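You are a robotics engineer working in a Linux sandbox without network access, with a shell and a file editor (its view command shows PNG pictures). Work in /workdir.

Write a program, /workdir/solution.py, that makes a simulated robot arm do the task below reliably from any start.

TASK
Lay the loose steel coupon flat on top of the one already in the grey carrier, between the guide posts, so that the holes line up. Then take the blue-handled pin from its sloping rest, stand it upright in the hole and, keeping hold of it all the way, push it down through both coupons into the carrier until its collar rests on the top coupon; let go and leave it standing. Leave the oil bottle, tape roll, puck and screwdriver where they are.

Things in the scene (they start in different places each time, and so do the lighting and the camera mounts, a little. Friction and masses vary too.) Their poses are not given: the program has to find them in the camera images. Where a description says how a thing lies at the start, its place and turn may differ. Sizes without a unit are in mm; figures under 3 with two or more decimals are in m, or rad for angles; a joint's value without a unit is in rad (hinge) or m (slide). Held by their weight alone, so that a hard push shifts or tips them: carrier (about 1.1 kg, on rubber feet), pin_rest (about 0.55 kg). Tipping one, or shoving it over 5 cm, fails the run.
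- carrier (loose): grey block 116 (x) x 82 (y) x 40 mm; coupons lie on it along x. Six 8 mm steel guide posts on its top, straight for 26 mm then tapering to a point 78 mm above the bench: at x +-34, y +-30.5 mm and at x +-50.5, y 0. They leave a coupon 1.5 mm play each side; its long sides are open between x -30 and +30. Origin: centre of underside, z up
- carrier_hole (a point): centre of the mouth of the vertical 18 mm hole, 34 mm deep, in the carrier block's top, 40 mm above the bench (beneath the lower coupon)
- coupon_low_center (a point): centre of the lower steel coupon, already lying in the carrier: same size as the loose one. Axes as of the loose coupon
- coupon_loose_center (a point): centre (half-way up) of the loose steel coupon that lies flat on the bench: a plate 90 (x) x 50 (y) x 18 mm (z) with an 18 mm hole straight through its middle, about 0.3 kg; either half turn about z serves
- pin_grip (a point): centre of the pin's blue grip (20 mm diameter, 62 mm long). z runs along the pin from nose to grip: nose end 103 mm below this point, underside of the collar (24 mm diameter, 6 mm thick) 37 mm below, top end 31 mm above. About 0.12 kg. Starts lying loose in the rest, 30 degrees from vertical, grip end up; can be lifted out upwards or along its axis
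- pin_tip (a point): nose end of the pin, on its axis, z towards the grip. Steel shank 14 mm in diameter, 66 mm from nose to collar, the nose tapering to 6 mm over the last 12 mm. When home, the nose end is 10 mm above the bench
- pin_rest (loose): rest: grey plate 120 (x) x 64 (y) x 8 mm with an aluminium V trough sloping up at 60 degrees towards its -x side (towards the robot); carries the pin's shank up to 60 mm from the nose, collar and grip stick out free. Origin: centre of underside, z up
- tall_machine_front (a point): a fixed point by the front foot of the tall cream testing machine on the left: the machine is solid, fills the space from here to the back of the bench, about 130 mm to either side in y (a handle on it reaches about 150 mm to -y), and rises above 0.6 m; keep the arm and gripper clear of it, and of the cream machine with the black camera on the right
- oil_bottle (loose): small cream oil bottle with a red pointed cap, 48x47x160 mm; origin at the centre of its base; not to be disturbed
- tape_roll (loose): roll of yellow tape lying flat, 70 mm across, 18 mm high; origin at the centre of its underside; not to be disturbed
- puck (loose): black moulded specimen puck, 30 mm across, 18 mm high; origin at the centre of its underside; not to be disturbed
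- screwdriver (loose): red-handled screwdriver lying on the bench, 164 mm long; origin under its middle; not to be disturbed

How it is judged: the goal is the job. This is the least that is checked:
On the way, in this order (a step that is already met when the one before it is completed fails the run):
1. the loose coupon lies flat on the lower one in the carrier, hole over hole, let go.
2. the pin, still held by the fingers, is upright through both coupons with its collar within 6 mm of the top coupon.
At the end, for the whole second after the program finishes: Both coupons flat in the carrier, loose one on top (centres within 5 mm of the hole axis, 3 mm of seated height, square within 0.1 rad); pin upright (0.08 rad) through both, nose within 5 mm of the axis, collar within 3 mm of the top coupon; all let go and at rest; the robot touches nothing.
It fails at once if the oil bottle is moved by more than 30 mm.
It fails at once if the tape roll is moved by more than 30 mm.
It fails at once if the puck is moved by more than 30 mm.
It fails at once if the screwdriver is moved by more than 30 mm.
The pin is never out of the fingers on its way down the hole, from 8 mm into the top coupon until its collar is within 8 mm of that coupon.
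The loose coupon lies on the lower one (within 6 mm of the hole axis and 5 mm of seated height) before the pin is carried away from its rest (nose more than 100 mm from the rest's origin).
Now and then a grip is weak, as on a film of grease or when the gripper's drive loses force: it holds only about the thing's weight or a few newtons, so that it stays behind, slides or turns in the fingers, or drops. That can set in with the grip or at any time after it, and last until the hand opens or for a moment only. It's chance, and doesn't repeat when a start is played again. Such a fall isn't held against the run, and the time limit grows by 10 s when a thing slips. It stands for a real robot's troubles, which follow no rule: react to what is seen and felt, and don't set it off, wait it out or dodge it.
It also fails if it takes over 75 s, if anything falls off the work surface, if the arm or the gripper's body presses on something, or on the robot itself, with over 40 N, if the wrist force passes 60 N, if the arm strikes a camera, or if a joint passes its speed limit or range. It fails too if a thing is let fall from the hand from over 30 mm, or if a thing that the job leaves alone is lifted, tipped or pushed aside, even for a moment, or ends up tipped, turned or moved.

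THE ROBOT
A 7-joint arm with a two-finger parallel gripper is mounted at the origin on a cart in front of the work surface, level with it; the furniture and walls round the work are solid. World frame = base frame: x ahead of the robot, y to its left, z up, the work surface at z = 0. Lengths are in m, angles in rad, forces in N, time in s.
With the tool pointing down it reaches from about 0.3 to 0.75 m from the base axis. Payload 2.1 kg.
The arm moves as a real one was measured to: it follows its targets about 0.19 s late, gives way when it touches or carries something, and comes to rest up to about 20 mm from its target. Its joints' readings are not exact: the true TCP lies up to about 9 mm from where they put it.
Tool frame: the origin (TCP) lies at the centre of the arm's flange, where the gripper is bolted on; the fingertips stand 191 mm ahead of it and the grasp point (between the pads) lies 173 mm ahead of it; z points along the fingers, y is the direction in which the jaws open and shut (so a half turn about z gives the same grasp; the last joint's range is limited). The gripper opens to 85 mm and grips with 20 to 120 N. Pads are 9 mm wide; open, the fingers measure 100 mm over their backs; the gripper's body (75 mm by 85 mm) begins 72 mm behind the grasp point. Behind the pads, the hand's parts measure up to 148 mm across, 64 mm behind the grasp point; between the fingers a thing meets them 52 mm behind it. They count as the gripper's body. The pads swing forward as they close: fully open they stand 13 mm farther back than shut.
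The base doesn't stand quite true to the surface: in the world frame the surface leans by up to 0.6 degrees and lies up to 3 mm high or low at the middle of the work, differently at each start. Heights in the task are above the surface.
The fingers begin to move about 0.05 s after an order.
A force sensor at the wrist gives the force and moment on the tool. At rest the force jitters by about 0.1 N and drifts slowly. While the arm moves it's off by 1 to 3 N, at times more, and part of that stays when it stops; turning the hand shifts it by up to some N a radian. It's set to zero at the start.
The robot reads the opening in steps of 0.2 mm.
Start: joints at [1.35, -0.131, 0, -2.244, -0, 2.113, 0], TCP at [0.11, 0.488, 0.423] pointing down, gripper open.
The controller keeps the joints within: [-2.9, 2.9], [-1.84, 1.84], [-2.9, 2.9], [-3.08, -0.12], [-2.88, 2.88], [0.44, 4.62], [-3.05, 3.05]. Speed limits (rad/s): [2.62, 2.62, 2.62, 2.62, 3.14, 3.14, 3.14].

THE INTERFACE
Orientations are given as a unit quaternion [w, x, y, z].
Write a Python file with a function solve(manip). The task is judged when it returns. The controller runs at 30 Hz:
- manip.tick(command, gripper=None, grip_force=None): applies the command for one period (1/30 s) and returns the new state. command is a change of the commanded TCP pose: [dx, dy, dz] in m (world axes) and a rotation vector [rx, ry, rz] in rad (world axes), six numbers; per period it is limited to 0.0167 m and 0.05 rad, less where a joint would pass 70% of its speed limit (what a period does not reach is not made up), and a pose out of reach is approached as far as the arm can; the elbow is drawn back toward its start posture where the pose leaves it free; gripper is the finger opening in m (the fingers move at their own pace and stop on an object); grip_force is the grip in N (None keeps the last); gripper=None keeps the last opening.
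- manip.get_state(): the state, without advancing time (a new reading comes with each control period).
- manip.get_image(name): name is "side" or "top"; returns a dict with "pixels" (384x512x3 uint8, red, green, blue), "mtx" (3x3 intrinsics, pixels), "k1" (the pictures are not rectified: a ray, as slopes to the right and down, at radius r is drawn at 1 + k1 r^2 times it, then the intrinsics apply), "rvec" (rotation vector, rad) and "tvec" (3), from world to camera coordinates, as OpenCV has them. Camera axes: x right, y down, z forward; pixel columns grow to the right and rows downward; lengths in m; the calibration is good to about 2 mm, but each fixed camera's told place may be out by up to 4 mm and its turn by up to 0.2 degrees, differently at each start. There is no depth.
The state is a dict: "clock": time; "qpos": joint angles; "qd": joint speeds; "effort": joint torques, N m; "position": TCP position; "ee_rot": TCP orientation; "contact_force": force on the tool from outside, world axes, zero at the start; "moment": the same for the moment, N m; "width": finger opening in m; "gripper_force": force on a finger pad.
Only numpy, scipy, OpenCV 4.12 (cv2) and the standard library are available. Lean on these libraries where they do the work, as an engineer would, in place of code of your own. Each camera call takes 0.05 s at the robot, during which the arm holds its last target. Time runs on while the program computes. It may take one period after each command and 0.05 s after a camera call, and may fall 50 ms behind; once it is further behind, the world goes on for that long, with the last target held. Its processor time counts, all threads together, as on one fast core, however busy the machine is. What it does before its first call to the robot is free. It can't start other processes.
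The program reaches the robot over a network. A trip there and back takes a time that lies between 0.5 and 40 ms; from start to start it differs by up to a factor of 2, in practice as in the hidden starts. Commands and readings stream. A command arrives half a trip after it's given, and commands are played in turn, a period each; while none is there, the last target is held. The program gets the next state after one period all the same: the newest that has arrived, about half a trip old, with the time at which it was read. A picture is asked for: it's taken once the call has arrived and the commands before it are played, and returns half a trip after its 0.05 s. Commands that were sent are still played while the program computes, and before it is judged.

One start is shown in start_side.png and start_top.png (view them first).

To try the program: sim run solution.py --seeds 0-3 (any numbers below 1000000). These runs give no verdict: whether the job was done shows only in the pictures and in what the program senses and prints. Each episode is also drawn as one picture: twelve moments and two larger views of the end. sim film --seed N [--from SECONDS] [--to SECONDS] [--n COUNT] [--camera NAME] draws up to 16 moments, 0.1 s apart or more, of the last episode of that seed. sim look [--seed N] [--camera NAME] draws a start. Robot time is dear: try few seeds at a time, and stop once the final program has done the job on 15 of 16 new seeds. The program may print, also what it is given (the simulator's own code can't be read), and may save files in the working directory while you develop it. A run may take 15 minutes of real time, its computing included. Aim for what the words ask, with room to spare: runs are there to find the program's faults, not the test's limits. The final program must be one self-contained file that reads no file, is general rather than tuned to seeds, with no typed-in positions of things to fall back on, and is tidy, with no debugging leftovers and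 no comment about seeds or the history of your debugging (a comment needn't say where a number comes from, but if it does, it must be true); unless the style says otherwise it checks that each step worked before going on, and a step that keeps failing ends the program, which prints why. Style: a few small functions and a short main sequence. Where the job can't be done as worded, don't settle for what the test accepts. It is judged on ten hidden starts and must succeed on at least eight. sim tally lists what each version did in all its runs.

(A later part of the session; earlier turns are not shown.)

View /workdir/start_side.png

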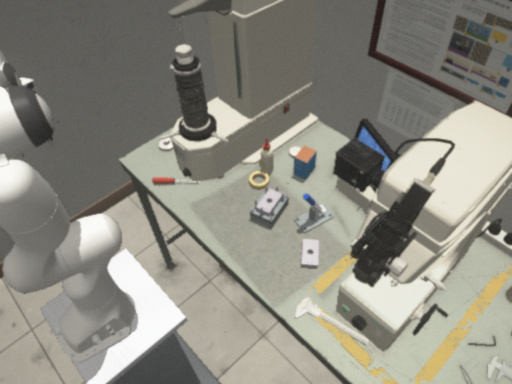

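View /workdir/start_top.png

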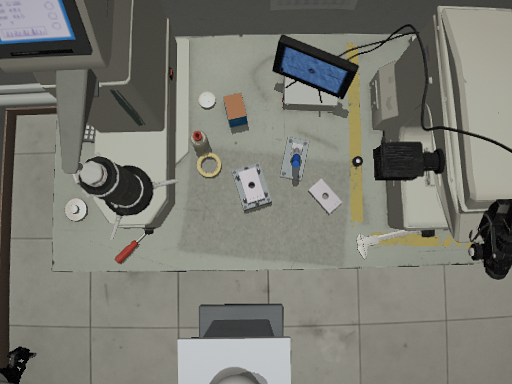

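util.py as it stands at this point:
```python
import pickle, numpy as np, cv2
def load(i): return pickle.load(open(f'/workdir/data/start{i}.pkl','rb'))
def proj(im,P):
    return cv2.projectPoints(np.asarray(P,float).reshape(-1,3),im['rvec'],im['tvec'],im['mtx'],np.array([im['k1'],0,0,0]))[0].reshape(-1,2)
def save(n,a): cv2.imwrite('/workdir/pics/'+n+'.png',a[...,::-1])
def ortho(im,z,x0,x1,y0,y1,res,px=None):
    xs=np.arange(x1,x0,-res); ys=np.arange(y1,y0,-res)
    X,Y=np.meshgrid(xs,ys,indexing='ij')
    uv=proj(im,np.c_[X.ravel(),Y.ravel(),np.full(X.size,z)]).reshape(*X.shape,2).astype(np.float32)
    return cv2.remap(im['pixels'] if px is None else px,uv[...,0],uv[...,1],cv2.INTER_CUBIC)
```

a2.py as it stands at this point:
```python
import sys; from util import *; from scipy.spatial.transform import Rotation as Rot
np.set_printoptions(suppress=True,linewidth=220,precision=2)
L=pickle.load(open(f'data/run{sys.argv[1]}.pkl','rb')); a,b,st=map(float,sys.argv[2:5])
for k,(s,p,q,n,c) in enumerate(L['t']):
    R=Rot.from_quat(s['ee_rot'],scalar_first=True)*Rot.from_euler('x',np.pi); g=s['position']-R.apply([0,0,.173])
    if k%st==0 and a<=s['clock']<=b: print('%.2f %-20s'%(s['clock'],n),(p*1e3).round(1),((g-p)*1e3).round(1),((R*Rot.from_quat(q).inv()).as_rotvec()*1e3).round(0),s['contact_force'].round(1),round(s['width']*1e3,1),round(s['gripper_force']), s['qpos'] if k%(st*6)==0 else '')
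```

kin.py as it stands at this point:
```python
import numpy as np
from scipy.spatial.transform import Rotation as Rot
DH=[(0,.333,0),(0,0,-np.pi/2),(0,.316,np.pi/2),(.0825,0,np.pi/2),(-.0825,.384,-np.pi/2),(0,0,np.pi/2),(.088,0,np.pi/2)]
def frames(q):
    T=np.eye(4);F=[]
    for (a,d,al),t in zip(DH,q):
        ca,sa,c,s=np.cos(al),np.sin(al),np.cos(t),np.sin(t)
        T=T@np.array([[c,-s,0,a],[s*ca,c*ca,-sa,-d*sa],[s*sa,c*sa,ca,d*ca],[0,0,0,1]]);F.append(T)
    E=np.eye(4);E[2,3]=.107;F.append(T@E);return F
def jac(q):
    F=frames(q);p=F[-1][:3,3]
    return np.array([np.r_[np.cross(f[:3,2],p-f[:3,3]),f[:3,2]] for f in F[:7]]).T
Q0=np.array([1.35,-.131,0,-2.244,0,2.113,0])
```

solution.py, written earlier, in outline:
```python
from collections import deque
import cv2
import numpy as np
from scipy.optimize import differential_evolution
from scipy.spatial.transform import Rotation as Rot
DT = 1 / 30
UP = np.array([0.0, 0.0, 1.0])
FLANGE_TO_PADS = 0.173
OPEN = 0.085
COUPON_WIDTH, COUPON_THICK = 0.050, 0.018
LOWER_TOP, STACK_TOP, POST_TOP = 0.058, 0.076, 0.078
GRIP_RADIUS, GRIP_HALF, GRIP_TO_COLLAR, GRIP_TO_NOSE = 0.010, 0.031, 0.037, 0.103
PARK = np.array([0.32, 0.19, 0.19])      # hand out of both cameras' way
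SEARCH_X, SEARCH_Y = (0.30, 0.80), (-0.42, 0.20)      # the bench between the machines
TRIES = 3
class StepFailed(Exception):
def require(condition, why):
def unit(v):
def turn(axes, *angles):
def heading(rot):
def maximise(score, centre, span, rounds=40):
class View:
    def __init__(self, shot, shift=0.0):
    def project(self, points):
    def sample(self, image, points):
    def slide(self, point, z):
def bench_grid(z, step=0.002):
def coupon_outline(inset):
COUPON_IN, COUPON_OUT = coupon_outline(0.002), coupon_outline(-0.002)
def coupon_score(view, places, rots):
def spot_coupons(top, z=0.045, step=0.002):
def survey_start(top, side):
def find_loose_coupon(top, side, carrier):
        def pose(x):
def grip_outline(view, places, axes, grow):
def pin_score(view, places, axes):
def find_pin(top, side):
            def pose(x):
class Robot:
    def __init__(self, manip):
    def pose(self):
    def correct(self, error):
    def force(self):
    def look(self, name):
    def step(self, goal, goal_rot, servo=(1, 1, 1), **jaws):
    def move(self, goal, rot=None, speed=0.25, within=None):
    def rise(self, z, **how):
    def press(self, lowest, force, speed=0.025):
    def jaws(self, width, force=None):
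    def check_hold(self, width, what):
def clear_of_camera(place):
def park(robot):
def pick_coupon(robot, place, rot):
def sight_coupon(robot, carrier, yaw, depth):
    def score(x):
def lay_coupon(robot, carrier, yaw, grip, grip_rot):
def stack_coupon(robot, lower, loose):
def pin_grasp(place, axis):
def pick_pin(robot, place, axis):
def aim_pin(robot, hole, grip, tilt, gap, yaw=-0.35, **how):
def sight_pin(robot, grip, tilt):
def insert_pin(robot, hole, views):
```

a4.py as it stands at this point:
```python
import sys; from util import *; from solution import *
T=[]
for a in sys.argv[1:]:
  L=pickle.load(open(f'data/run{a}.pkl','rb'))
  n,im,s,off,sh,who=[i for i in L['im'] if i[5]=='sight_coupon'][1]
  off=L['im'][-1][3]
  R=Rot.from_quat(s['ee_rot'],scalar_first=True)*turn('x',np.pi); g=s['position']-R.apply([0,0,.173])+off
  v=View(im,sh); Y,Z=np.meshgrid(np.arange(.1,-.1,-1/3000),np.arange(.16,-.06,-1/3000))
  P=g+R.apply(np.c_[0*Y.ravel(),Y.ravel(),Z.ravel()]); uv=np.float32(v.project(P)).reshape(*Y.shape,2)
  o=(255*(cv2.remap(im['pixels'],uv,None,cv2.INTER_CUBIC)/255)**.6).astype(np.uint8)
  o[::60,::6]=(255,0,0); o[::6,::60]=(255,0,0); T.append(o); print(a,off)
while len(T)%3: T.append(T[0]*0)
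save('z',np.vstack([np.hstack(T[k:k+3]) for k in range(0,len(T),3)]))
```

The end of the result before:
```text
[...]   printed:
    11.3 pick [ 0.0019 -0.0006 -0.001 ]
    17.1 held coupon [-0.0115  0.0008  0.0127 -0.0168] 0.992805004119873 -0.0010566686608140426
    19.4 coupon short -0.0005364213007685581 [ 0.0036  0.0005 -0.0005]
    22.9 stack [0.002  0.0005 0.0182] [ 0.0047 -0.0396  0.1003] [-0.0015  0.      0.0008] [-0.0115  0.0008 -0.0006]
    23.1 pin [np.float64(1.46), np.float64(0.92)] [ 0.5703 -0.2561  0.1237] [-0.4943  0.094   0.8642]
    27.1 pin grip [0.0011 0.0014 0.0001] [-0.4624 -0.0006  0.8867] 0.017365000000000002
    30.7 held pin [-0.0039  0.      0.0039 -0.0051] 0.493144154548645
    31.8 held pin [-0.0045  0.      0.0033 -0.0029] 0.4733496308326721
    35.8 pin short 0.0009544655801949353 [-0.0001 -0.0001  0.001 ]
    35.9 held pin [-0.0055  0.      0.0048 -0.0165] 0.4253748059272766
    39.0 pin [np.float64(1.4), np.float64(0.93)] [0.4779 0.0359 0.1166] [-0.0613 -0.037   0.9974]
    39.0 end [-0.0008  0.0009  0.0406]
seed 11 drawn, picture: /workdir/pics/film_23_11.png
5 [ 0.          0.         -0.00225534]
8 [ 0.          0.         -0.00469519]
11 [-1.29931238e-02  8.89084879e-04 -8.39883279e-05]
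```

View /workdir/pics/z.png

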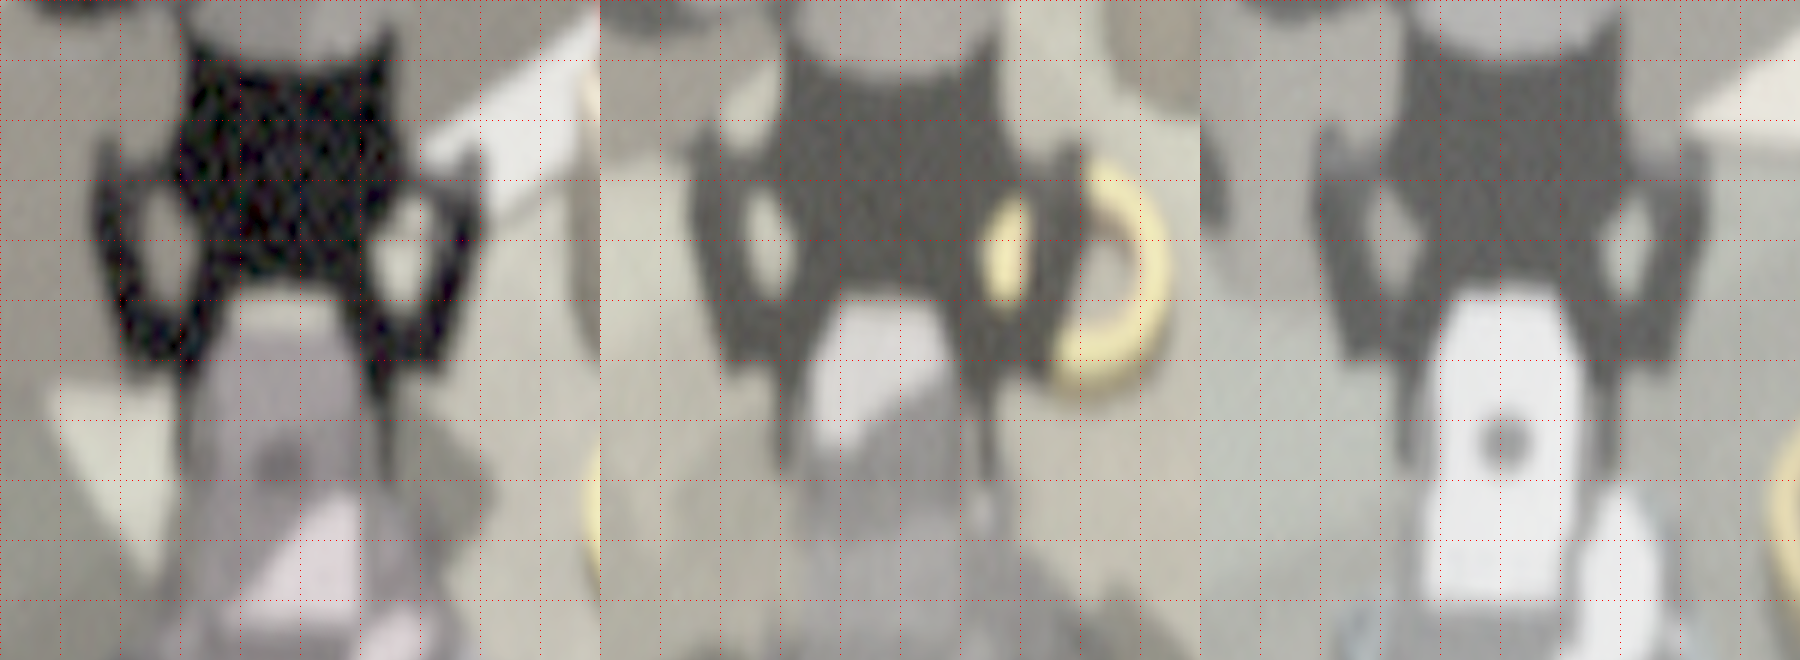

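```bash
cd /workdir; for s in 2 11 5 8 13; do cp data/run$s.pkl data/run${s}a.pkl; done
cat solution.py > ex2.py; cat >> ex2.py <<'E'
def solve(manip):
    robot = Robot(manip)
    lower, loose, robot.side_shift = survey_start(robot.look("top"), robot.look("side"))
    robot.move(PARK, turn("z", 0.8), speed=0.3)
    sight = lower[0] - robot.look('side').eye
    def sight_coupon():
        robot.look('side'); robot.look('side')
    robot.move(np.r_[lower[0][:2], .14], turn("z", np.arctan2(sight[1], sight[0])), within=0.01)
    sight_coupon()
E
cat wrap.txt >> ex2.py; for s in 11 2 13; do sim run ex2.py --seeds $s | head -1; mv data/new_*.pkl data/run${s}h.pkl; done
python3 - <<'E'
s=open('a4.py').read()
s=s.replace("[1]\n","[1]\n",1).replace("off=L['im'][-1][3]","off={'11h':np.array([-.0122,.0008,-.0003]),'2h':np.array([-.002,.004,-.004]),'13h':np.zeros(3)}[a]")
open('a4.py','w').write(s)
E
python3 a4.py 11h 2h 13h
cat > t4.py <<'E'
from util import *; import solution as S; from solution import *
np.set_printoptions(suppress=True,linewidth=200,precision=4)
S.print=lambda *a:None
def mk(im,sh=0.):
    v=View(im,sh); r,g,b=np.float32(im['pixels']).transpose(2,0,1); v.lin=b-(r+g)/2; return v
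def lin(c,f,d):
    def sc(view,p,a):
        i,o=(view.sample(view.lin,grip_outline(view,p,a,g)) for g in (-d,d)); return f((i-o)/c).mean(1)*3
    return sc
D=[]
for n in range(8):
    d=load(n); sh=survey_start(View(d['top'][0]),View(d['side'][0]))[2]; D.append((mk(d['top'][0]),mk(d['side'][0],sh)))
E=[]
for a in ('2a','11a'):
    L=pickle.load(open(f'data/run{a}.pkl','rb'))['im']; E.append((mk(L[-2][1]),mk(L[-1][1],L[-1][4])))
for name,f in (('old',S.pin_score),('asinh',lin(20,np.arcsinh,.0025)),('tanh',lin(50,np.tanh,.002)),('asinh2',lin(10,np.arcsinh,.0015))):
    S.pin_score=f
    r=np.array([(lambda p,a:(p[2],np.degrees(np.arccos(a[2]))))(*find_pin(*v)) for v in D]); print(name,r.mean(0),r.std(0),[find_pin(*v) for v in E])
E
python3 t4.py
```

View /workdir/pics/z.png

```text
seed 11: ran (5.08 s, 0.38 s of it while the program computed)
seed 2: ran (5.31 s, 0.34 s of it while the program computed)
seed 13: ran (5.13 s, 0.35 s of it while the program computed)
11h [-0.0122  0.0008 -0.0003]
2h [-0.002  0.004 -0.004]
13h [0. 0. 0.]
old [ 0.1223 29.0869] [0.0011 0.6063] [(array([ 0.522 , -0.0814,  0.1189]), array([-0.0472, -0.0136,  0.9988])), (array([0.4779, 0.0359, 0.1166]), array([-0.0613, -0.037 ,  0.9974]))]
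asinh [ 0.1224 28.7296] [0.001  0.4647] [(array([ 0.5229, -0.0813,  0.1178]), array([-0.0637, -0.007 ,  0.9979])), (array([0.4788, 0.0368, 0.1152]), array([-0.082 , -0.0554,  0.9951]))]
tanh [ 0.1223 28.5515] [0.0009 0.4199] [(array([ 0.523 , -0.0814,  0.1177]), array([-0.0794,  0.0098,  0.9968])), (array([0.479 , 0.0371, 0.1151]), array([-0.0883, -0.0577,  0.9944]))]
asinh2 [ 0.1225 28.2966] [0.001 0.615] [(array([ 0.5233, -0.0811,  0.116 ]), array([-0.0965,  0.0156,  0.9952])), (array([0.4781, 0.0359, 0.1167]), array([-0.0881, -0.0636,  0.9941]))]
```

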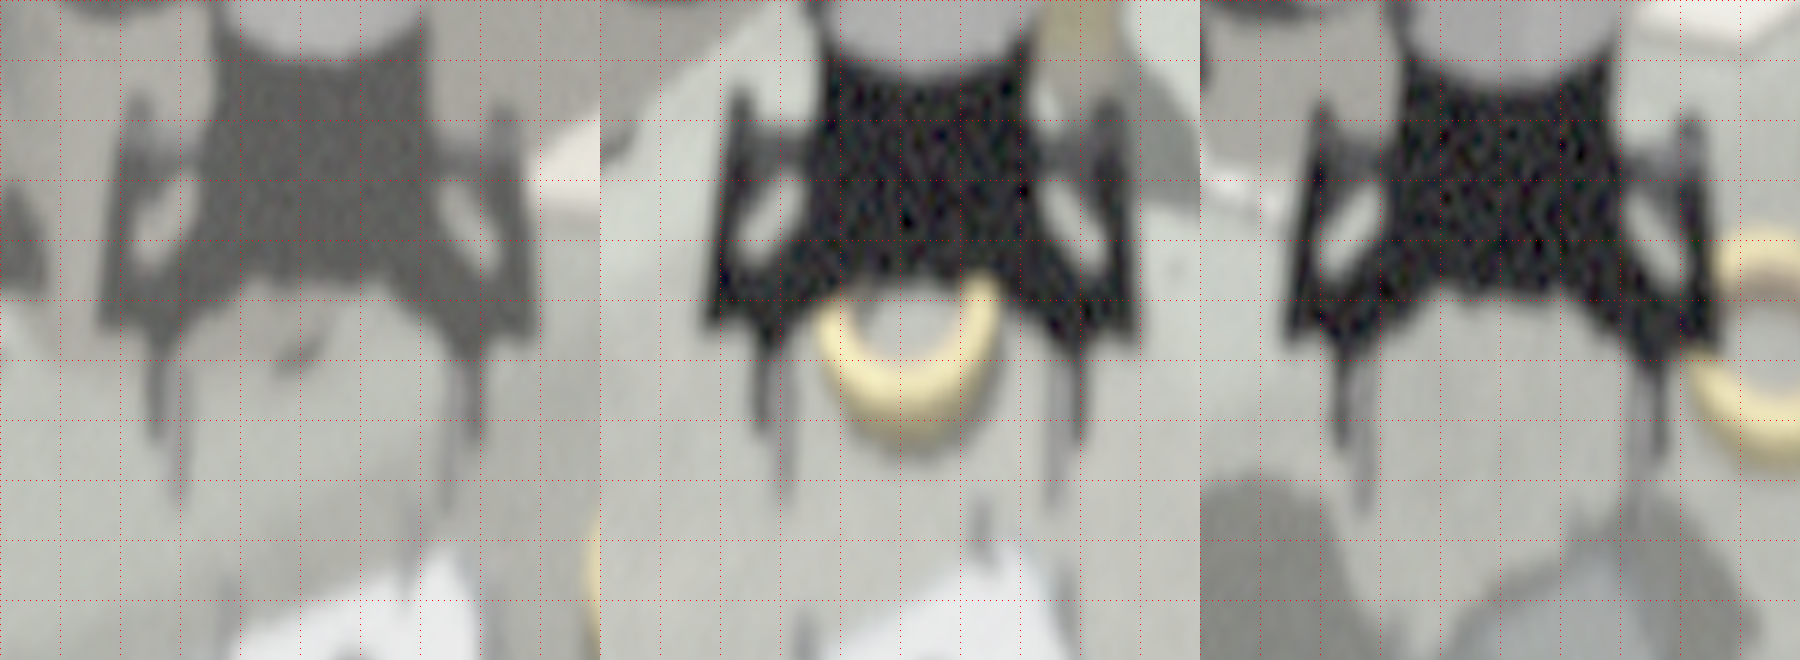

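```bash
cd /workdir; cat > t5.py <<'E'
from util import *; from solution import *
T=[]
for a,h in (('2a',[.5226,-.0816]),('11a',[.4787,.035])):
    L=pickle.load(open(f'data/run{a}.pkl','rb'))['im']; p=np.r_[h,.113]
    for im,sh in ((L[-2][1],0.),(L[-1][1],L[-1][4])):
        v=View(im,sh); u,w=v.project(p).astype(int); k=12
        o=cv2.resize(im['pixels'][w-20:w+20,u-20:u+20],None,fx=k,fy=k,interpolation=cv2.INTER_CUBIC)
        for q in v.project(grip_outline(v,p[None],UP[None],0)[0]): cv2.circle(o,tuple(((q-[u-20,w-20]+.5)*k).astype(int)),1,(255,0,0),-1)
        T.append(o)
save('z',np.hstack(T))
E
python3 t5.py; python3 a2.py 11h 3.5 6 2 | tail -12;python3 a2.py 11a 14 20 3
```

View /workdir/pics/z.png

```text
3.51 move/solve           [476.7  34.4 140. ] [-16.3   5.9   4.3] [  9.  -5. -15.] [-0.6 -1.5  1.7] 85.5 0 
3.58 move/solve           [476.7  34.4 140. ] [-11.1   0.9   1.8] [  4.  -2. -11.] [-0.7 -1.1  0.2] 85.5 0 
14.04 move/sight_coupon    [475.8  31.8 114.6] [-15.1 -20.1   6.1] [  -5.  -15. -174.] [-1.2  2.  -1.4] 47.0 65 
14.14 move/sight_coupon    [476.7  34.4 114.6] [-11.4 -11.1   5.5] [  -4.  -16. -118.] [-1.5  1.  -3.3] 47.0 65 
14.24 move/sight_coupon    [476.7  34.4 114.6] [-7.9 -3.4  4.9] [ -3. -17. -69.] [-0.4  1.1 -2.4] 47.0 65 
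14.34 move/sight_coupon    [476.7  34.4 114.6] [-5.9  0.1  4.2] [ -2. -16. -45.] [-1.  1. -3.] 47.0 65 
14.44 move/sight_coupon    [476.7  34.4 114.6] [-5.2  0.6  3.5] [ -2. -15. -35.] [-1.  -0.  -2.6] 47.0 65 [-0.03 -0.01  0.11 -2.49 -0.    2.5  -0.84]
14.54 move/sight_coupon    [476.7  34.4 114.6] [-4.8  0.6  3. ] [ -2. -13. -29.] [-0.8 -0.4 -2.5] 47.0 65 
14.64 move/sight_coupon    [476.7  34.4 114.6] [-4.4  0.3  2.6] [ -2. -11. -24.] [-0.7  0.4 -2.3] 47.0 65 
14.74 move/sight_coupon    [476.7  34.4 114.6] [-3.7 -0.5  2.2] [ -2.  -8. -20.] [-1.1  0.7 -2.6] 47.0 65 
14.84 move/sight_coupon    [476.7  34.4 114.6] [-2.7 -1.5  1.7] [ -2.  -6. -16.] [-0.9  1.  -2.2] 47.0 65 
14.94 move/sight_coupon    [476.7  34.4 114.6] [-1.7 -2.2  1. ] [ -1.  -3. -12.] [-0.7  0.2 -2. ] 47.0 65 
15.12 move/sight_coupon    [476.7  34.4 114.6] [-0.1 -2.1 -0. ] [-1. -1.  9.] [-0.8  0.3 -2.3] 47.0 65 [-0.02  0.02  0.09 -2.46 -0.    2.48 -0.87]
15.22 move/sight_coupon    [476.7  34.4 114.6] [ 0.4 -1.7 -0.5] [-1.  1. 51.] [-1.   0.3 -2.6] 47.0 65 
15.32 move/sight_coupon    [476.7  34.4 114.6] [ 0.7 -1.9 -0.7] [ -1.   1. 113.] [-0.7  0.4 -2.3] 47.0 65 
15.42 move/sight_coupon    [476.7  34.4 114.6] [ 0.8 -2.7 -0.7] [ -1.   2. 172.] [-1.2  0.2 -3. ] 47.0 65 
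15.52 move/sight_coupon    [476.7  34.4 114.6] [ 0.9 -3.4 -0.7] [ -1.   2. 214.] [-1.4  0.5 -3. ] 47.0 65 
15.62 move/sight_coupon    [476.7  34.4 114.6] [ 0.9 -3.4 -0.6] [ -1.   2. 246.] [-0.8  0.7 -2.3] 47.0 65 
15.72 move/sight_coupon    [476.7  34.4 114.6] [ 0.9 -3.1 -0.6] [ -1.   2. 268.] [-1.2  0.2 -1.9] 47.0 65 [-0.01  0.03  0.07 -2.46 -0.    2.48 -0.63]
15.82 move/sight_coupon    [476.7  34.4 114.6] [ 0.9 -2.6 -0.6] [ -1.   2. 282.] [-1.4  0.7 -2.5] 47.0 65 
15.92 move/sight_coupon    [476.7  34.4 114.6] [ 0.9 -2.4 -0.6] [ -1.   2. 288.] [-1.4  0.2 -2.8] 47.0 65 
16.02 move/sight_coupon    [476.7  34.4 114.6] [ 0.9 -2.3 -0.6] [ -1.   2. 285.] [-0.4  1.  -1.9] 47.0 65 
16.12 move/sight_coupon    [476.7  34.4 114.6] [ 1.  -2.3 -0.5] [ -1.   2. 274.] [-1.1  1.4 -3. ] 47.0 65 
16.22 move/sight_coupon    [476.7  34.4 114.6] [ 1.  -2.4 -0.5] [ -1.   2. 254.] [-1.6  1.5 -2.7] 47.0 65 
16.32 move/sight_coupon    [476.7  34.4 114.6] [ 1.  -2.4 -0.5] [ -2.   1. 226.] [-1.5  1.7 -2.1] 47.0 65 [ 0.02  0.03  0.05 -2.46 -0.    2.48  0.04]
16.42 move/sight_coupon    [476.7  34.4 114.6] [ 1.  -2.4 -0.5] [ -2.   1. 189.] [-2.3  2.8 -2.3] 47.0 65 
16.52 move/sight_coupon    [476.7  34.4 114.6] [ 1.1 -2.4 -0.5] [ -1.   1. 144.] [-1.6  1.6 -2. ] 47.0 65 
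16.62 move/sight_coupon    [476.7  34.4 114.6] [ 1.  -2.2 -0.5] [-1.  1. 91.] [-2.   2.8 -2.8] 47.0 65 
16.72 move/sight_coupon    [476.7  34.4 114.6] [ 1.  -2.1 -0.5] [-1.  1. 54.] [-2.2  2.2 -2.1] 47.0 65 
16.82 move/sight_coupon    [476.7  34.4 114.6] [ 1.1 -2.  -0.5] [-0.  1. 37.] [-1.8  2.1 -2.8] 47.0 65 
16.92 move/sight_coupon    [476.7  34.4 114.6] [ 1.  -1.8 -0.5] [ 0.  1. 28.] [-1.7  2.4 -2.6] 47.0 65 [ 0.03  0.03  0.04 -2.46 -0.    2.48  0.33]
17.02 move/sight_coupon    [476.7  34.4 114.6] [ 1.  -1.5 -0.5] [ 0.  1. 22.] [-1.4  1.9 -2.6] 47.0 65 
17.20 move/lay_coupon      [476.4  35.5 112. ] [ 1.3 -1.8  2.2] [-1. -5. 16.] [-1.7  1.8 -2.7] 47.0 65 
17.30 move/lay_coupon      [476.   37.  108.3] [ 1.6 -2.8  5.8] [ -3. -14.  13.] [-1.7  1.9 -2.4] 47.0 65 
17.40 move/lay_coupon      [476.   37.2 107.9] [ 1.2 -2.   5.4] [ -2. -13.  10.] [-1.7  1.9 -2. ] 47.0 65 
17.50 move/lay_coupon      [476.   37.2 107.9] [ 0.1 -0.7  3.2] [ 0. -8.  8.] [-1.4  2.  -2.3] 47.0 65 
17.60 press/lay_coupon     [476.   37.2 107. ] [-0.9  0.1  1.8] [ 1. -3.  6.] [-1.   2.4 -2.6] 47.0 65 [ 0.04  0.04  0.04 -2.46  0.01  2.48  0.35]
17.70 press/lay_coupon     [476.   37.2 104.5] [-1.1  0.3  3. ] [ 0. -1.  4.] [-1.1  1.8 -2.4] 47.0 65 
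17.80 press/lay_coupon     [476.   37.2 102. ] [-1.2  0.2  4.5] [0. 1. 2.] [-1.1  2.2 -1.7] 47.0 65 
17.90 press/lay_coupon     [476.   37.2  99.7] [-1.5  0.1  5.4] [0. 4. 1.] [-1.5  2.  -1.5] 47.0 65 
18.00 press/lay_coupon     [476.   37.2  97.3] [-2.2 -0.2  5.9] [0. 8. 0.] [-1.4  1.8 -2.4] 47.0 65 
18.10 press/lay_coupon     [476.   37.2  94.9] [-2.9 -0.3  6.2] [-0. 12. -0.] [-1.8  2.  -2.4] 47.0 65 
18.20 press/lay_coupon     [476.   37.2  92.4] [-3.5 -0.4  6.7] [-0. 16. -1.] [-1.5  2.1 -2.8] 47.0 65 [ 0.04  0.06  0.03 -2.45  0.01  2.48  0.36]
18.30 press/lay_coupon     [476.   37.2  89.9] [-3.8 -0.4  7.1] [-1. 18. -1.] [-1.5  2.  -2.4] 47.0 65 
18.40 press/lay_coupon     [476.   37.2  87.4] [-3.1 -0.2  7.7] [-0. 17. -1.] [-2.   2.   0.7] 47.1 65 
18.50 press/lay_coupon     [476.   37.2  85.5] [-1.7 -0.1  8.7] [ 0. 12. -1.] [-1.1  2.2 -2.1] 47.0 65 
18.60 press/lay_coupon     [476.   37.2  83.3] [-0.4  0.1  8.6] [ 0.  9. -1.] [-1.8  2.4 -2.3] 47.0 65 
18.70 press/lay_coupon     [476.   37.2  80.8] [0.6 0.3 8.1] [ 1.  6. -0.] [-1.3  2.1 -2.5] 47.0 65 
18.80 press/lay_coupon     [476.   37.2  78.3] [1.3 0.4 7.8] [ 1.  5. -0.] [-1.5  2.2 -2.6] 47.0 65 [ 0.05  0.1   0.03 -2.45  0.01  2.53  0.36]
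18.90 press/lay_coupon     [476.   37.2  75.9] [1.9 0.5 7.7] [ 1.  3. -0.] [-1.4  2.  -1.9] 47.0 65 
19.00 press/lay_coupon     [476.   37.2  73.5] [2.4 0.5 7.7] [ 1.  3. -1.] [-1.6  2.  -2.4] 47.0 65 
19.10 press/lay_coupon     [476.   37.2  71.1] [2.8 0.5 7.9] [ 1.  2. -1.] [-1.5  2.3 -2.5] 47.0 65 
19.20 press/lay_coupon     [476.   37.2  68.7] [3.4 0.6 8.7] [ 1. -0. -1.] [-2.8  1.8  1.8] 47.1 65 
19.30 press/lay_coupon     [475.9  37.2  67.2] [ 3.6  0.5 10.2] [ 1. -1. -1.] [-3.4  2.2  2.8] 47.1 65 
19.40 press/lay_coupon     [475.7  37.2  66.3] [ 3.8  0.5 11. ] [ 1. -1. -1.] [-4.3  2.   5. ] 47.1 66 [ 0.05  0.12  0.02 -2.45  0.01  2.55  0.36]
19.50 jaws/lay_coupon      [475.6  37.2  66.2] [ 3.9  0.5 11.2] [ 1. -1. -1.] [-4.8  2.   6.9] 47.1 66 
19.60 jaws/lay_coupon      [475.6  37.2  66.2] [ 4.   0.4 10. ] [ 1. -4. -1.] [-1.4  2.2  0.4] 59.2 0 
19.70 jaws/lay_coupon      [475.6  37.2  66.2] [3.8 0.4 8.3] [ 1. -5. -1.] [-1.3  2.1 -0. ] 69.9 0 
19.80 jaws/lay_coupon      [475.6  37.2  66.2] [3.6 0.6 7.3] [ 1. -4. -0.] [-1.2  2.  -0.1] 70.1 0 
19.90 move/park            [475.6  37.2  66.2] [3.4 0.6 7.1] [ 1. -4. -0.] [-1.4  1.9  0.3] 70.1 0 
20.00 move/park            [475.6  37.2  66.2] [3.4 0.6 7.1] [ 1. -4. -0.] [-1.5  2.1  0.2] 70.1 0 [ 0.06  0.13  0.02 -2.45  0.01  2.57  0.36]
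```

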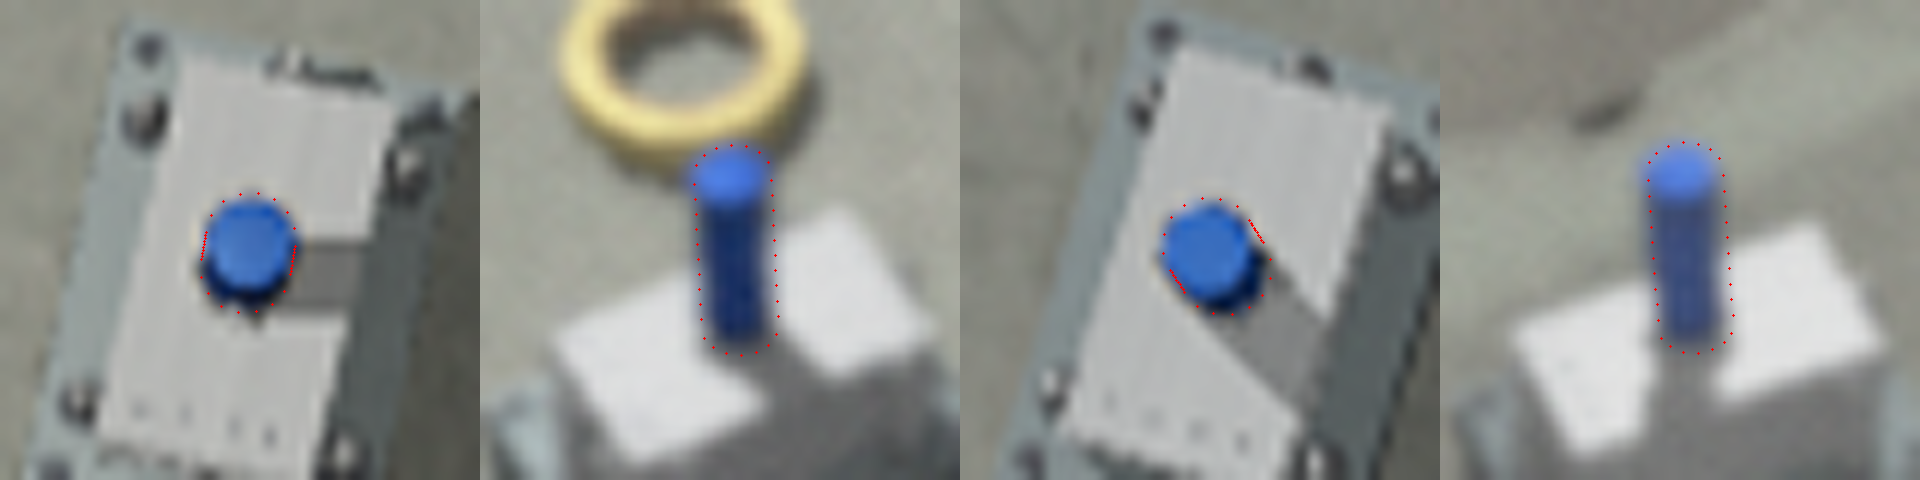

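```bash
cd /workdir; cat > armsim.py <<'E'
from kin import *
import cv2
MASS=[(2,[.03,.03,-.06],3.2),(3,[-.05,.1,.03],3.6),(4,[0,.04,-.11],1.5),(5,[.06,0,0],1.7),(6,[0,0,.07],.8),(6,[0,0,.18],1.3)]
KQ=np.array([40,30,50,25,35,25,10.]);KD=np.array([4,6,5,5,3,2,1.]);KX=np.array([750]*3+[15.]*3);XD=np.array([37]*3+[2.]*3)
def cr(a,b): return a[:,[1,2,0]]*b[:,[2,0,1]]-a[:,[2,0,1]]*b[:,[1,2,0]]
def kin(q):
    F=np.array(frames(q)); z=F[:7,:3,2]; o=F[:7,:3,3]
    return F,np.c_[cr(z,F[7,:3,3]-o),z].T,z,o
P0=np.r_[[1,1,1,1,.5,.4,.3],1,1,1,1,1,1,.2,1.,.05]
class Arm:
    def __init__(s,P,q=None,delay=1):
        s.P=P; s.qt=Q0.copy(); s.q=Q0.copy() if q is None else q.copy(); s.v=np.zeros(7); s.f=np.zeros(7); s.t=0; s.w=.085; s.wt=.085; s.qf=s.qt.copy()
        T=frames(Q0)[-1]; s.p=T[:3,3].copy(); s.R=T[:3,:3].copy(); s.buf=[Q0.copy()]*delay
    def get_state(s):
        T=frames(s.q)[-1]
        return dict(position=T[:3,3],ee_rot=Rot.from_matrix(T[:3,:3]).as_quat(scalar_first=True),qpos=s.q.copy(),qd=s.v.copy(),contact_force=np.zeros(3),width=s.w,clock=s.t)
    def tick(s,c,gripper=None,grip_force=None):
        P=s.P; s.p=s.p+c[:3]; s.R=cv2.Rodrigues(np.array(c[3:]))[0]@s.R; s.t+=1/30
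        for k in range(2):
            F,J,_,_=kin(s.qt); e=np.r_[s.p-F[7,:3,3],cv2.Rodrigues(s.R@F[7,:3,:3].T)[0].ravel()]; Jp=J.T@np.linalg.inv(J@J.T+1e-6*np.eye(6))
            d=Jp@e
            if k==0: g=Q0-s.qt; g[0]=0; d+=.5/30*(g-Jp@(J@g))
            s.qt=s.qt+d
        s.buf.append(s.qt); qt=s.buf.pop(0)
        F,J,z,o=kin(s.q); M=np.eye(7)*P[13]
        for i,c_,m in MASS:
            Jv=cr(z,F[i,:3,:3]@c_+F[i,:3,3]-o); Jv[i+1:]=0; M+=m*P[14]*Jv@Jv.T
        K=np.diag(KQ*P[7])+J.T@((KX*np.repeat(P[8:10],3))[:,None]*J); D=np.diag(KD*P[10])+J.T@((XD*np.repeat(P[11:13],3))[:,None]*J)
        h=1/90; A=np.linalg.inv(M+h*D+h*h*K)
        for _ in range(3):
            s.qf=s.qf+(qt-s.qf)*(1-np.exp(-h/max(P[15],1e-3)))
            v=A@(M@s.v+h*(K@(s.qf-s.q)+s.f))
            for _ in range(3):
                for j in range(7):
                    n=min(max(s.f[j]-v[j]/(h*A[j,j]),-P[j]),P[j]); v=v+A[:,j]*(h*(n-s.f[j])); s.f[j]=n
            s.v=v; s.q=s.q+h*v
        return s.get_state()
def G(s):
    R=Rot.from_quat(s['ee_rot'],scalar_first=True); return s['position']+R.apply([0,0,.173]),R
if __name__=='__main__':
    import pickle; from scipy.optimize import least_squares; from multiprocessing import Pool
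    np.set_printoptions(suppress=True,precision=3,linewidth=200)
    LS=[pickle.load(open(f'data/run{a}.pkl','rb'))['t'] for a in ('11a',)]
    def res(x):
        out=[]
        for L in LS:
            a=Arm(np.exp(x),L[0][0]['qpos']); t=L[0][0]['clock']
            for s,p,q,n,c in L[:900]:
                for _ in range(int(min((s['clock']-t)*30-.5,10))): a.tick(np.zeros(6))
                t=s['clock']; m=a.tick(c); (g,R),(g2,R2)=G(s),G(m)
                out.append(np.r_[g2-g,.2*(R2*R.inv()).as_rotvec()]*1e3)
        return np.r_[np.ravel(out),3*(x-np.log(P0))]
    with Pool(4) as pool:
        def jf(x):
            r=pool.map(res,[x]+[x+.04*e for e in np.eye(len(x))]); return (np.array(r[1:])-r[0]).T/.04
        r=least_squares(res,np.log(P0),jf,loss='soft_l1',max_nfev=18)
    print(np.exp(r.x)); print(np.abs(res(np.log(P0))[:5400].reshape(-1,6)).mean(0),np.abs(r.fun[:5400].reshape(-1,6)).mean(0)); np.save('data/P.npy',np.exp(r.x))
E
time OMP_NUM_THREADS=1 OPENBLAS_NUM_THREADS=1 python3 armsim.py
```

```text
[1.336 1.08  1.329 1.515 1.143 0.929 0.822 1.288 0.729 1.793 1.354 1.04  1.461 0.05  1.786 0.097]
[4.323 5.739 7.124 0.907 1.512 2.758] [1.605 0.738 6.241 0.486 0.995 0.31 ]

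real	1m3.938s
user	2m57.161s
sys	0m0.231s
```

```bash
cd /workdir; cat > tune.py <<'E'
from armsim import *; import solution as S; from solution import turn,UP,DT,FLANGE_TO_PADS; import itertools
from multiprocessing import Pool
np.set_printoptions(suppress=True,precision=1,linewidth=200)
P=np.load('data/P.npy')
def run(a):
    kp,ki,kpr,kir,hs,delay=a
    class R(S.Robot):
        trim=np.zeros(6); log=[]
        def step(self,goal,goal_rot,servo=(1,1,1),**j):
            place,rot=self.pose()
            haste=np.linalg.norm(self.goal-self.due)/hs+(self.goal_rot*self.due_rot.inv()).magnitude()/(4*hs)
            e=np.r_[np.clip(self.due-place,-.015,.015)*servo,np.clip((self.due_rot*rot.inv()).as_rotvec(),-.04,.04)]/(1+haste**2)
            d=np.repeat([kp,kpr],3)*(e-self.trim)+np.repeat([ki,kir],3)*DT*e; self.trim=e
            shift,spin=goal-self.goal+d[:3],(goal_rot*self.goal_rot.inv()).as_rotvec()+d[3:]
            self.due=self.due+.17*(self.goal-self.due); self.due_rot=Rot.from_rotvec(.17*(self.goal_rot*self.due_rot.inv()).as_rotvec())*self.due_rot
            lever=FLANGE_TO_PADS*self.goal_rot.apply(UP); self.goal,self.goal_rot=goal,goal_rot
            self.state=self.manip.tick(np.r_[shift+Rot.from_rotvec(spin).apply(lever)-lever,spin]); self.log.append((self.pose()[0]-goal)*1e3)
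    r=R(Arm(P,delay=delay)); r.move(S.PARK,turn('z',.5)); T=[];E=[];O=[]
    for p,rot in (([.48,.03,.12],turn('z',.8)),([.5,-.25,.05],turn('z',-.3)),([.48,.03,.12],turn('z',-.2)),([.6,-.2,.16],turn('z',.3)),([.45,-.05,.2],turn('ZY',-.35,.45))):
        r.rise(.19); r.move(np.array(p)+[0,0,.03],rot); r.move(np.array(p)); r.log=[]
        for k in range(75):
            r.step(r.goal,r.goal_rot); n=np.linalg.norm(r.log,axis=1)
            if k>3 and n[-3:].max()<2: break
        T.append(k/30); r.log=[]; r.press(p[2]-.04,8); l=np.linalg.norm(np.array(r.log)[:,:2],axis=1); E.append(l[20:].max()); O.append(l[-10:].max())
    return a,np.mean(T),np.mean(E),max(E),np.mean(O)
A=[(0,2.5,0,2.5,.015,1)]+[(kp,ki,kpr,kir,.015,d) for (kp,ki),(kpr,kir),d in itertools.product(((.5,3),(1,3),(1,5),(1.5,5),(2,6)),((.5,3),(1,5),(2,8),(3,12)),(1,2))]
with Pool(4) as p:
    for r in p.map(run,A): print(r[0],'%.2f %.1f %.1f %.1f'%r[1:])
E
time OMP_NUM_THREADS=1 OPENBLAS_NUM_THREADS=1 python3 tune.py
```

```text
multiprocessing.pool.RemoteTraceback: 
"""
Traceback (most recent call last):
  File "/workdir/tune.py", line 24, in run
    T.append(k/30); r.log=[]; r.press(p[2]-.04,8); l=np.linalg.norm(np.array(r.log)[:,:2],axis=1); E.append(l[20:].max()); O.append(l[-10:].max())
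                                                                                                            ~~~~~~~~~~^^
ValueError: zero-size array to reduction operation maximum which has no identity
"""

The above exception was the direct cause of the following exception:

Traceback (most recent call last):
  File "/workdir/tune.py", line 28, in <module>
    for r in p.map(run,A): print(r[0],'%.2f %.1f %.1f %.1f'%r[1:])
             ~~~~~^^^^^^^
ValueError: zero-size array to reduction operation maximum which has no identity

real	0m14.262s
user	0m46.525s
sys	0m0.166s
```

```bash
cd /workdir; sed -i 's/l\[20:\].max()/l[min(20,len(l)-1):].max()/' tune.py; time OMP_NUM_THREADS=1 OPENBLAS_NUM_THREADS=1 python3 tune.py
```

```text
(0, 2.5, 0, 2.5, 0.015, 1) 0.74 2.4 4.6 0.6
(0.5, 3, 0.5, 3, 0.015, 1) 1.27 2.6 4.5 1.0
(0.5, 3, 0.5, 3, 0.015, 2) 1.37 3.0 4.6 1.3
(0.5, 3, 1, 5, 0.015, 1) 1.09 2.2 3.7 1.0
(0.5, 3, 1, 5, 0.015, 2) 1.35 3.3 4.2 1.0
(0.5, 3, 2, 8, 0.015, 1) 1.04 2.7 4.3 0.8
(0.5, 3, 2, 8, 0.015, 2) 1.24 4.0 5.1 1.9
(0.5, 3, 3, 12, 0.015, 1) 1.20 3.6 4.9 1.7
(0.5, 3, 3, 12, 0.015, 2) 1.35 8.1 15.8 6.6
(1, 3, 0.5, 3, 0.015, 1) 0.96 2.1 3.8 1.3
(1, 3, 0.5, 3, 0.015, 2) 1.33 3.7 6.8 2.3
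(1, 3, 1, 5, 0.015, 1) 0.88 1.9 3.3 1.4
(1, 3, 1, 5, 0.015, 2) 1.29 3.2 4.7 2.0
(1, 3, 2, 8, 0.015, 1) 0.90 2.5 3.4 1.4
(1, 3, 2, 8, 0.015, 2) 1.40 5.0 6.6 3.7
(1, 3, 3, 12, 0.015, 1) 0.95 3.2 4.0 1.8
(1, 3, 3, 12, 0.015, 2) 1.55 10.0 18.7 8.7
(1, 5, 0.5, 3, 0.015, 1) 1.53 3.6 7.6 2.7
(1, 5, 0.5, 3, 0.015, 2) 2.11 5.3 11.9 3.0
(1, 5, 1, 5, 0.015, 1) 1.36 3.4 7.0 2.6
(1, 5, 1, 5, 0.015, 2) 2.39 6.0 8.8 3.8
(1, 5, 2, 8, 0.015, 1) 1.22 4.0 5.8 2.8
(1, 5, 2, 8, 0.015, 2) 2.23 7.5 13.0 4.9
(1, 5, 3, 12, 0.015, 1) 1.71 4.2 6.0 3.1
(1, 5, 3, 12, 0.015, 2) 2.47 17.9 26.8 17.5
(1.5, 5, 0.5, 3, 0.015, 1) 1.87 8.7 16.0 7.5
(1.5, 5, 0.5, 3, 0.015, 2) 2.47 18.2 29.7 15.1
(1.5, 5, 1, 5, 0.015, 1) 1.43 6.8 17.4 6.3
(1.5, 5, 1, 5, 0.015, 2) 2.47 19.5 31.2 17.1
(1.5, 5, 2, 8, 0.015, 1) 1.55 5.9 9.5 3.9
(1.5, 5, 2, 8, 0.015, 2) 2.47 18.5 25.0 16.7
(1.5, 5, 3, 12, 0.015, 1) 2.03 4.0 6.8 2.8
(1.5, 5, 3, 12, 0.015, 2) 2.47 23.8 36.7 22.4
(2, 6, 0.5, 3, 0.015, 1) 2.47 22.7 34.4 21.6
(2, 6, 0.5, 3, 0.015, 2) 2.47 35.5 44.5 34.0
(2, 6, 1, 5, 0.015, 1) 2.47 24.1 35.7 22.1
(2, 6, 1, 5, 0.015, 2) 2.47 34.5 42.9 33.1
(2, 6, 2, 8, 0.015, 1) 2.07 22.9 33.8 21.8
(2, 6, 2, 8, 0.015, 2) 2.47 32.4 42.6 31.2
(2, 6, 3, 12, 0.015, 1) 2.07 24.1 37.9 23.2
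(2, 6, 3, 12, 0.015, 2) 2.47 20.7 31.5 32.3

real	0m14.030s
user	0m45.584s
sys	0m0.156s
```

```bash
cd /workdir; cat > tune2.py <<'E'
from armsim import *; import solution as S; from solution import turn,UP,DT,FLANGE_TO_PADS; import itertools
from multiprocessing import Pool
np.set_printoptions(suppress=True,precision=1,linewidth=200)
P=np.load('data/P.npy')
def run(a):
    ki,kir,tcp,speed,hs=a
    class R(S.Robot):
        log=[]
        def step(self,goal,goal_rot,servo=(1,1,1),**j):
            place,rot=self.pose(); lever=FLANGE_TO_PADS*self.goal_rot.apply(UP)
            haste=np.linalg.norm(self.goal-self.due)/hs+(self.goal_rot*self.due_rot.inv()).magnitude()/(4*hs)
            er=np.clip((self.due_rot*rot.inv()).as_rotvec(),-.04,.04)
            e=np.r_[np.clip(self.due-place+tcp*np.cross(er,lever),-.015,.015)*servo,er]/(1+haste**2)
            d=np.repeat([ki,kir],3)*DT*e
            shift,spin=goal-self.goal+d[:3],(goal_rot*self.goal_rot.inv()).as_rotvec()+d[3:]
            self.due=self.due+.17*(self.goal-self.due); self.due_rot=Rot.from_rotvec(.17*(self.goal_rot*self.due_rot.inv()).as_rotvec())*self.due_rot
            self.goal,self.goal_rot=goal,goal_rot
            self.state=self.manip.tick(np.r_[shift+Rot.from_rotvec(spin).apply(lever)-lever,spin]); self.log.append(np.r_[(self.pose()[0]-goal)*1e3,self.pose()[0][2],np.linalg.norm(er)*1e3])
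    r=R(Arm(P,delay=1)); r.move(S.PARK,turn('z',.5)); E=[];T=[];Q=[]
    for p,rot in (([.48,.03,.14],turn('z',.8)),([.5,-.25,.07],turn('z',-.3)),([.48,.03,.14],turn('z',-.2)),([.6,-.2,.19],turn('z',.3)),([.45,-.05,.22],turn('ZY',-.35,.45)),([.43,-.2,.14],turn('z',.3)),([.52,-.05,.14],turn('z',.1)),([.65,-.1,.19],turn('z',-.2)),([.52,.03,.22],turn('ZY',-.35,.45))):
        r.rise(p[2]); r.move(np.array(p),rot,within=.006); r.log=[]
        r.press(p[2]-.06,8,speed); L=np.array(r.log); l=np.linalg.norm(L[:,:2],axis=1)
        E.append([l[np.argmax(L[:,3]<p[2]-d)] for d in (.01,.02,.03,.04,.05)]); T.append(len(L)/30); Q.append(L[-10,4])
    return a,np.mean(E,0),np.max(E,0),np.mean(T).round(1),np.max(Q).round(1)
A=list(itertools.product((2,3,4),(1,2.5,5),(0,.5),(.03,),(.015,.03)))
with Pool(4) as p:
    for r in p.map(run,A): print(*r)
E
time OMP_NUM_THREADS=1 OPENBLAS_NUM_THREADS=1 python3 tune2.py
```

```text
(2, 1, 0, 0.03, 0.015) [4.3 3.7 1.7 0.7 1.1] [7.  4.5 3.3 2.1 3.2] 2.3 11.8
(2, 1, 0, 0.03, 0.03) [3.9 3.3 1.3 1.  1.3] [6.  4.6 2.5 2.  4.2] 2.3 11.8
(2, 1, 0.5, 0.03, 0.015) [3.8 3.6 1.8 0.9 1.4] [6.6 4.7 2.7 2.  3.1] 2.4 13.7
(2, 1, 0.5, 0.03, 0.03) [3.7 2.9 1.4 1.2 1.2] [6.1 4.3 2.6 2.1 3. ] 2.4 14.7
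(2, 2.5, 0, 0.03, 0.015) [3.9 3.9 1.7 2.  2.1] [5.8 5.  2.7 4.9 4.9] 2.4 13.2
(2, 2.5, 0, 0.03, 0.03) [3.2 2.7 1.9 1.6 1.5] [4.9 4.4 2.6 4.7 4.3] 2.4 10.3
(2, 2.5, 0.5, 0.03, 0.015) [3.4 3.8 1.9 1.9 1.7] [5.8 4.8 3.  4.6 4.1] 2.4 14.1
(2, 2.5, 0.5, 0.03, 0.03) [3.3 2.6 2.2 1.8 1.3] [4.8 4.7 3.4 3.4 2.4] 2.4 11.5
(2, 5, 0, 0.03, 0.015) [2.6 2.9 3.3 2.4 1.2] [4.5 5.  4.7 4.4 1.9] 2.4 6.9
(2, 5, 0, 0.03, 0.03) [3.6 3.1 2.3 1.3 0.8] [5.5 5.3 4.4 2.  1.6] 2.4 7.2
(2, 5, 0.5, 0.03, 0.015) [2.6 2.8 3.3 2.2 1.2] [3.9 5.2 5.1 3.9 2. ] 2.4 6.3
(2, 5, 0.5, 0.03, 0.03) [4.  3.3 2.5 1.8 1.3] [7.  5.7 5.2 3.2 2.2] 2.4 10.5
(3, 1, 0, 0.03, 0.015) [4.7 3.4 1.1 1.2 1.6] [6.8 4.9 2.2 2.2 3.7] 2.4 11.9
(3, 1, 0, 0.03, 0.03) [4.7 3.3 1.1 1.4 1.3] [6.5 5.8 1.8 2.5 3.4] 2.3 11.5
(3, 1, 0.5, 0.03, 0.015) [4.  3.  1.2 1.2 1.6] [7.  4.4 1.9 2.2 3.6] 2.4 12.1
(3, 1, 0.5, 0.03, 0.03) [5.  3.  1.4 1.4 1. ] [7.  5.2 2.2 2.4 2.6] 2.4 11.5
(3, 2.5, 0, 0.03, 0.015) [4.2 3.3 1.2 2.5 2.2] [6.8 4.4 2.1 5.8 4.7] 2.4 13.5
(3, 2.5, 0, 0.03, 0.03) [4.  2.8 1.3 1.7 1. ] [7.2 5.3 3.7 4.2 2.1] 2.4 11.1
(3, 2.5, 0.5, 0.03, 0.015) [3.8 3.  1.2 1.9 1.7] [6.9 4.5 2.  4.6 4. ] 2.4 13.8
(3, 2.5, 0.5, 0.03, 0.03) [4.7 3.2 1.9 1.4 1.3] [6.6 5.7 3.5 2.3 2.4] 2.4 12.0
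(3, 5, 0, 0.03, 0.015) [3.3 2.6 2.7 2.2 1.3] [5.2 5.3 5.2 5.4 2.8] 2.3 10.5
(3, 5, 0, 0.03, 0.03) [4.2 3.4 2.  2.  1.5] [7.3 6.1 3.7 2.6 3. ] 2.4 5.2
(3, 5, 0.5, 0.03, 0.015) [3.2 2.4 3.1 2.2 1.4] [5.1 5.8 5.2 4.  4.2] 2.3 7.0
(3, 5, 0.5, 0.03, 0.03) [4.6 3.5 2.9 2.3 2.3] [6.9 6.7 4.4 3.6 4.7] 2.3 6.2
(4, 1, 0, 0.03, 0.015) [4.9 3.5 1.4 2.1 2.4] [6.9 4.6 2.2 3.7 4.6] 2.4 12.3
(4, 1, 0, 0.03, 0.03) [6.1 4.5 2.3 2.8 1.9] [8.  7.  4.2 3.8 3.1] 2.4 11.6
(4, 1, 0.5, 0.03, 0.015) [4.1 3.2 1.5 1.9 1.8] [6.4 5.1 2.9 3.1 3.5] 2.4 12.5
(4, 1, 0.5, 0.03, 0.03) [6.2 3.3 2.3 2.5 1.5] [8.  5.6 4.2 3.9 2.7] 2.4 14.9
(4, 2.5, 0, 0.03, 0.015) [4.5 3.2 2.  2.7 2.2] [6.4 5.  2.7 6.  3.9] 2.3 13.7
(4, 2.5, 0, 0.03, 0.03) [5.5 3.2 2.5 2.1 1.8] [8.1 5.7 5.3 3.6 3.8] 2.4 12.1
(4, 2.5, 0.5, 0.03, 0.015) [3.9 3.1 2.  2.2 1.6] [6.1 5.1 3.3 4.2 3.8] 2.4 14.1
(4, 2.5, 0.5, 0.03, 0.03) [5.4 2.7 2.2 2.3 1.5] [8.5 5.8 4.7 3.3 2.8] 2.3 7.6
(4, 5, 0, 0.03, 0.015) [3.6 2.9 2.7 2.2 2. ] [6.3 5.4 5.6 5.5 3.2] 2.3 5.2
(4, 5, 0, 0.03, 0.03) [4.6 3.4 2.4 2.6 2.2] [9.4 6.5 3.5 4.3 3.4] 2.3 11.1
(4, 5, 0.5, 0.03, 0.015) [3.5 2.9 2.7 1.7 1.9] [5.6 6.  4.9 3.  4.4] 2.4 4.6
(4, 5, 0.5, 0.03, 0.03) [5.3 3.7 2.8 3.  2.6] [9.1 7.2 5.2 5.1 4.3] 2.3 7.2

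real	0m15.314s
user	0m56.818s
sys	0m0.172s
```

```bash
cd /workdir; python3 - <<'E'
s=open('tune2.py').read()
s=s.replace("ki,kir,tcp,speed,hs=a","ki,kir,ff,c,diag=a; tcp=0; speed=.03; hs=.015").replace("log=[]\n        def","log=[]; b=np.zeros(7)\n        def",1)
s=s.replace("            self.state=self.manip.tick(np.r_[shift+Rot.from_rotvec(spin).apply(lever)-lever,spin]);","""            tw=np.r_[shift+Rot.from_rotvec(spin).apply(lever)-lever,spin]; J=jac(self.state['qpos'])
            b=np.clip(self.b+np.linalg.pinv(J)@tw/c,-1,1); K=np.diag(KQ*P[7])+J.T@((KX*np.repeat(P[8:10],3))[:,None]*J)
            tw=tw+ff*J@(np.linalg.solve(K,P[:7]*(b-self.b)) if not diag else np.array([.005,.005,.005,.007,.012,.012,.02])*(b-self.b)); self.b=b
            self.state=self.manip.tick(tw);""")
s=s.replace("A=list(itertools.product((2,3,4),(1,2.5,5),(0,.5),(.03,),(.015,.03)))","A=[(2.5,1,0,1,0),(2.5,1.5,0,1,0)]+list(itertools.product((2,),(1,2),(.6,.9),(.002,.005),(0,1)))")
open('tune3.py','w').write(s)
E
time OMP_NUM_THREADS=1 OPENBLAS_NUM_THREADS=1 python3 tune3.py
```

```text
(2.5, 1, 0, 1, 0) [4.5 3.5 1.3 0.9 1.4] [7.  4.3 2.5 1.2 3.8] 2.3 11.6
(2.5, 1.5, 0, 1, 0) [4.5 3.5 1.2 1.2 1.9] [6.9 5.1 2.6 2.2 5. ] 2.4 12.0
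(2, 1, 0.6, 0.002, 0) [3.4 2.3 1.  1.2 1. ] [5.9 4.7 2.9 2.  2.3] 2.3 9.8
(2, 1, 0.6, 0.002, 1) [4.5 3.5 1.5 1.1 1.4] [6.9 5.  2.2 1.9 3.7] 2.3 11.4
(2, 1, 0.6, 0.005, 0) [2.3 2.1 1.5 1.  0.5] [5.9 4.4 3.4 2.5 1.4] 2.3 13.2
(2, 1, 0.6, 0.005, 1) [3.5 3.4 1.6 1.1 1.1] [6.8 5.  3.  2.6 3.6] 2.3 12.4
(2, 1, 0.9, 0.002, 0) [4.4 2.7 1.  1.8 1.2] [6.8 5.  2.  3.1 1.9] 2.2 10.6
(2, 1, 0.9, 0.002, 1) [5.5 3.4 1.9 1.7 1.7] [7.6 5.6 4.2 3.5 3.7] 2.2 10.4
(2, 1, 0.9, 0.005, 0) [3.5 2.9 1.5 1.  0.6] [6.4 5.5 2.8 2.2 1.4] 2.2 17.7
(2, 1, 0.9, 0.005, 1) [4.  3.6 1.9 1.3 1.1] [8.2 6.  3.4 2.3 2. ] 2.2 12.3
(2, 2, 0.6, 0.002, 0) [3.  2.1 1.3 1.1 0.8] [5.1 4.1 3.2 1.8 1.7] 2.3 7.6
(2, 2, 0.6, 0.002, 1) [4.4 3.9 1.8 2.1 1.7] [5.7 5.2 2.9 3.9 3.5] 2.3 9.1
(2, 2, 0.6, 0.005, 0) [2.2 2.  1.6 1.  0.4] [5.3 4.  3.2 2.6 1. ] 2.3 6.0
(2, 2, 0.6, 0.005, 1) [3.4 3.4 2.  1.6 1.2] [5.5 4.9 3.  3.4 4. ] 2.3 9.4
(2, 2, 0.9, 0.002, 0) [4.1 3.  1.1 1.6 1. ] [5.8 5.4 3.9 2.8 2.7] 2.2 10.2
(2, 2, 0.9, 0.002, 1) [5.4 3.3 2.4 1.7 1.7] [7.3 5.3 3.4 4.  3.6] 2.3 5.7
(2, 2, 0.9, 0.005, 0) [3.5 2.7 1.3 1.2 0.7] [6.2 4.9 2.5 2.6 1.3] 2.2 4.1
(2, 2, 0.9, 0.005, 1) [4.2 3.3 1.5 1.7 1.1] [7.8 5.6 2.6 3.4 2.7] 2.3 12.8

real	0m13.112s
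user	0m37.599s
sys	0m0.180s
```

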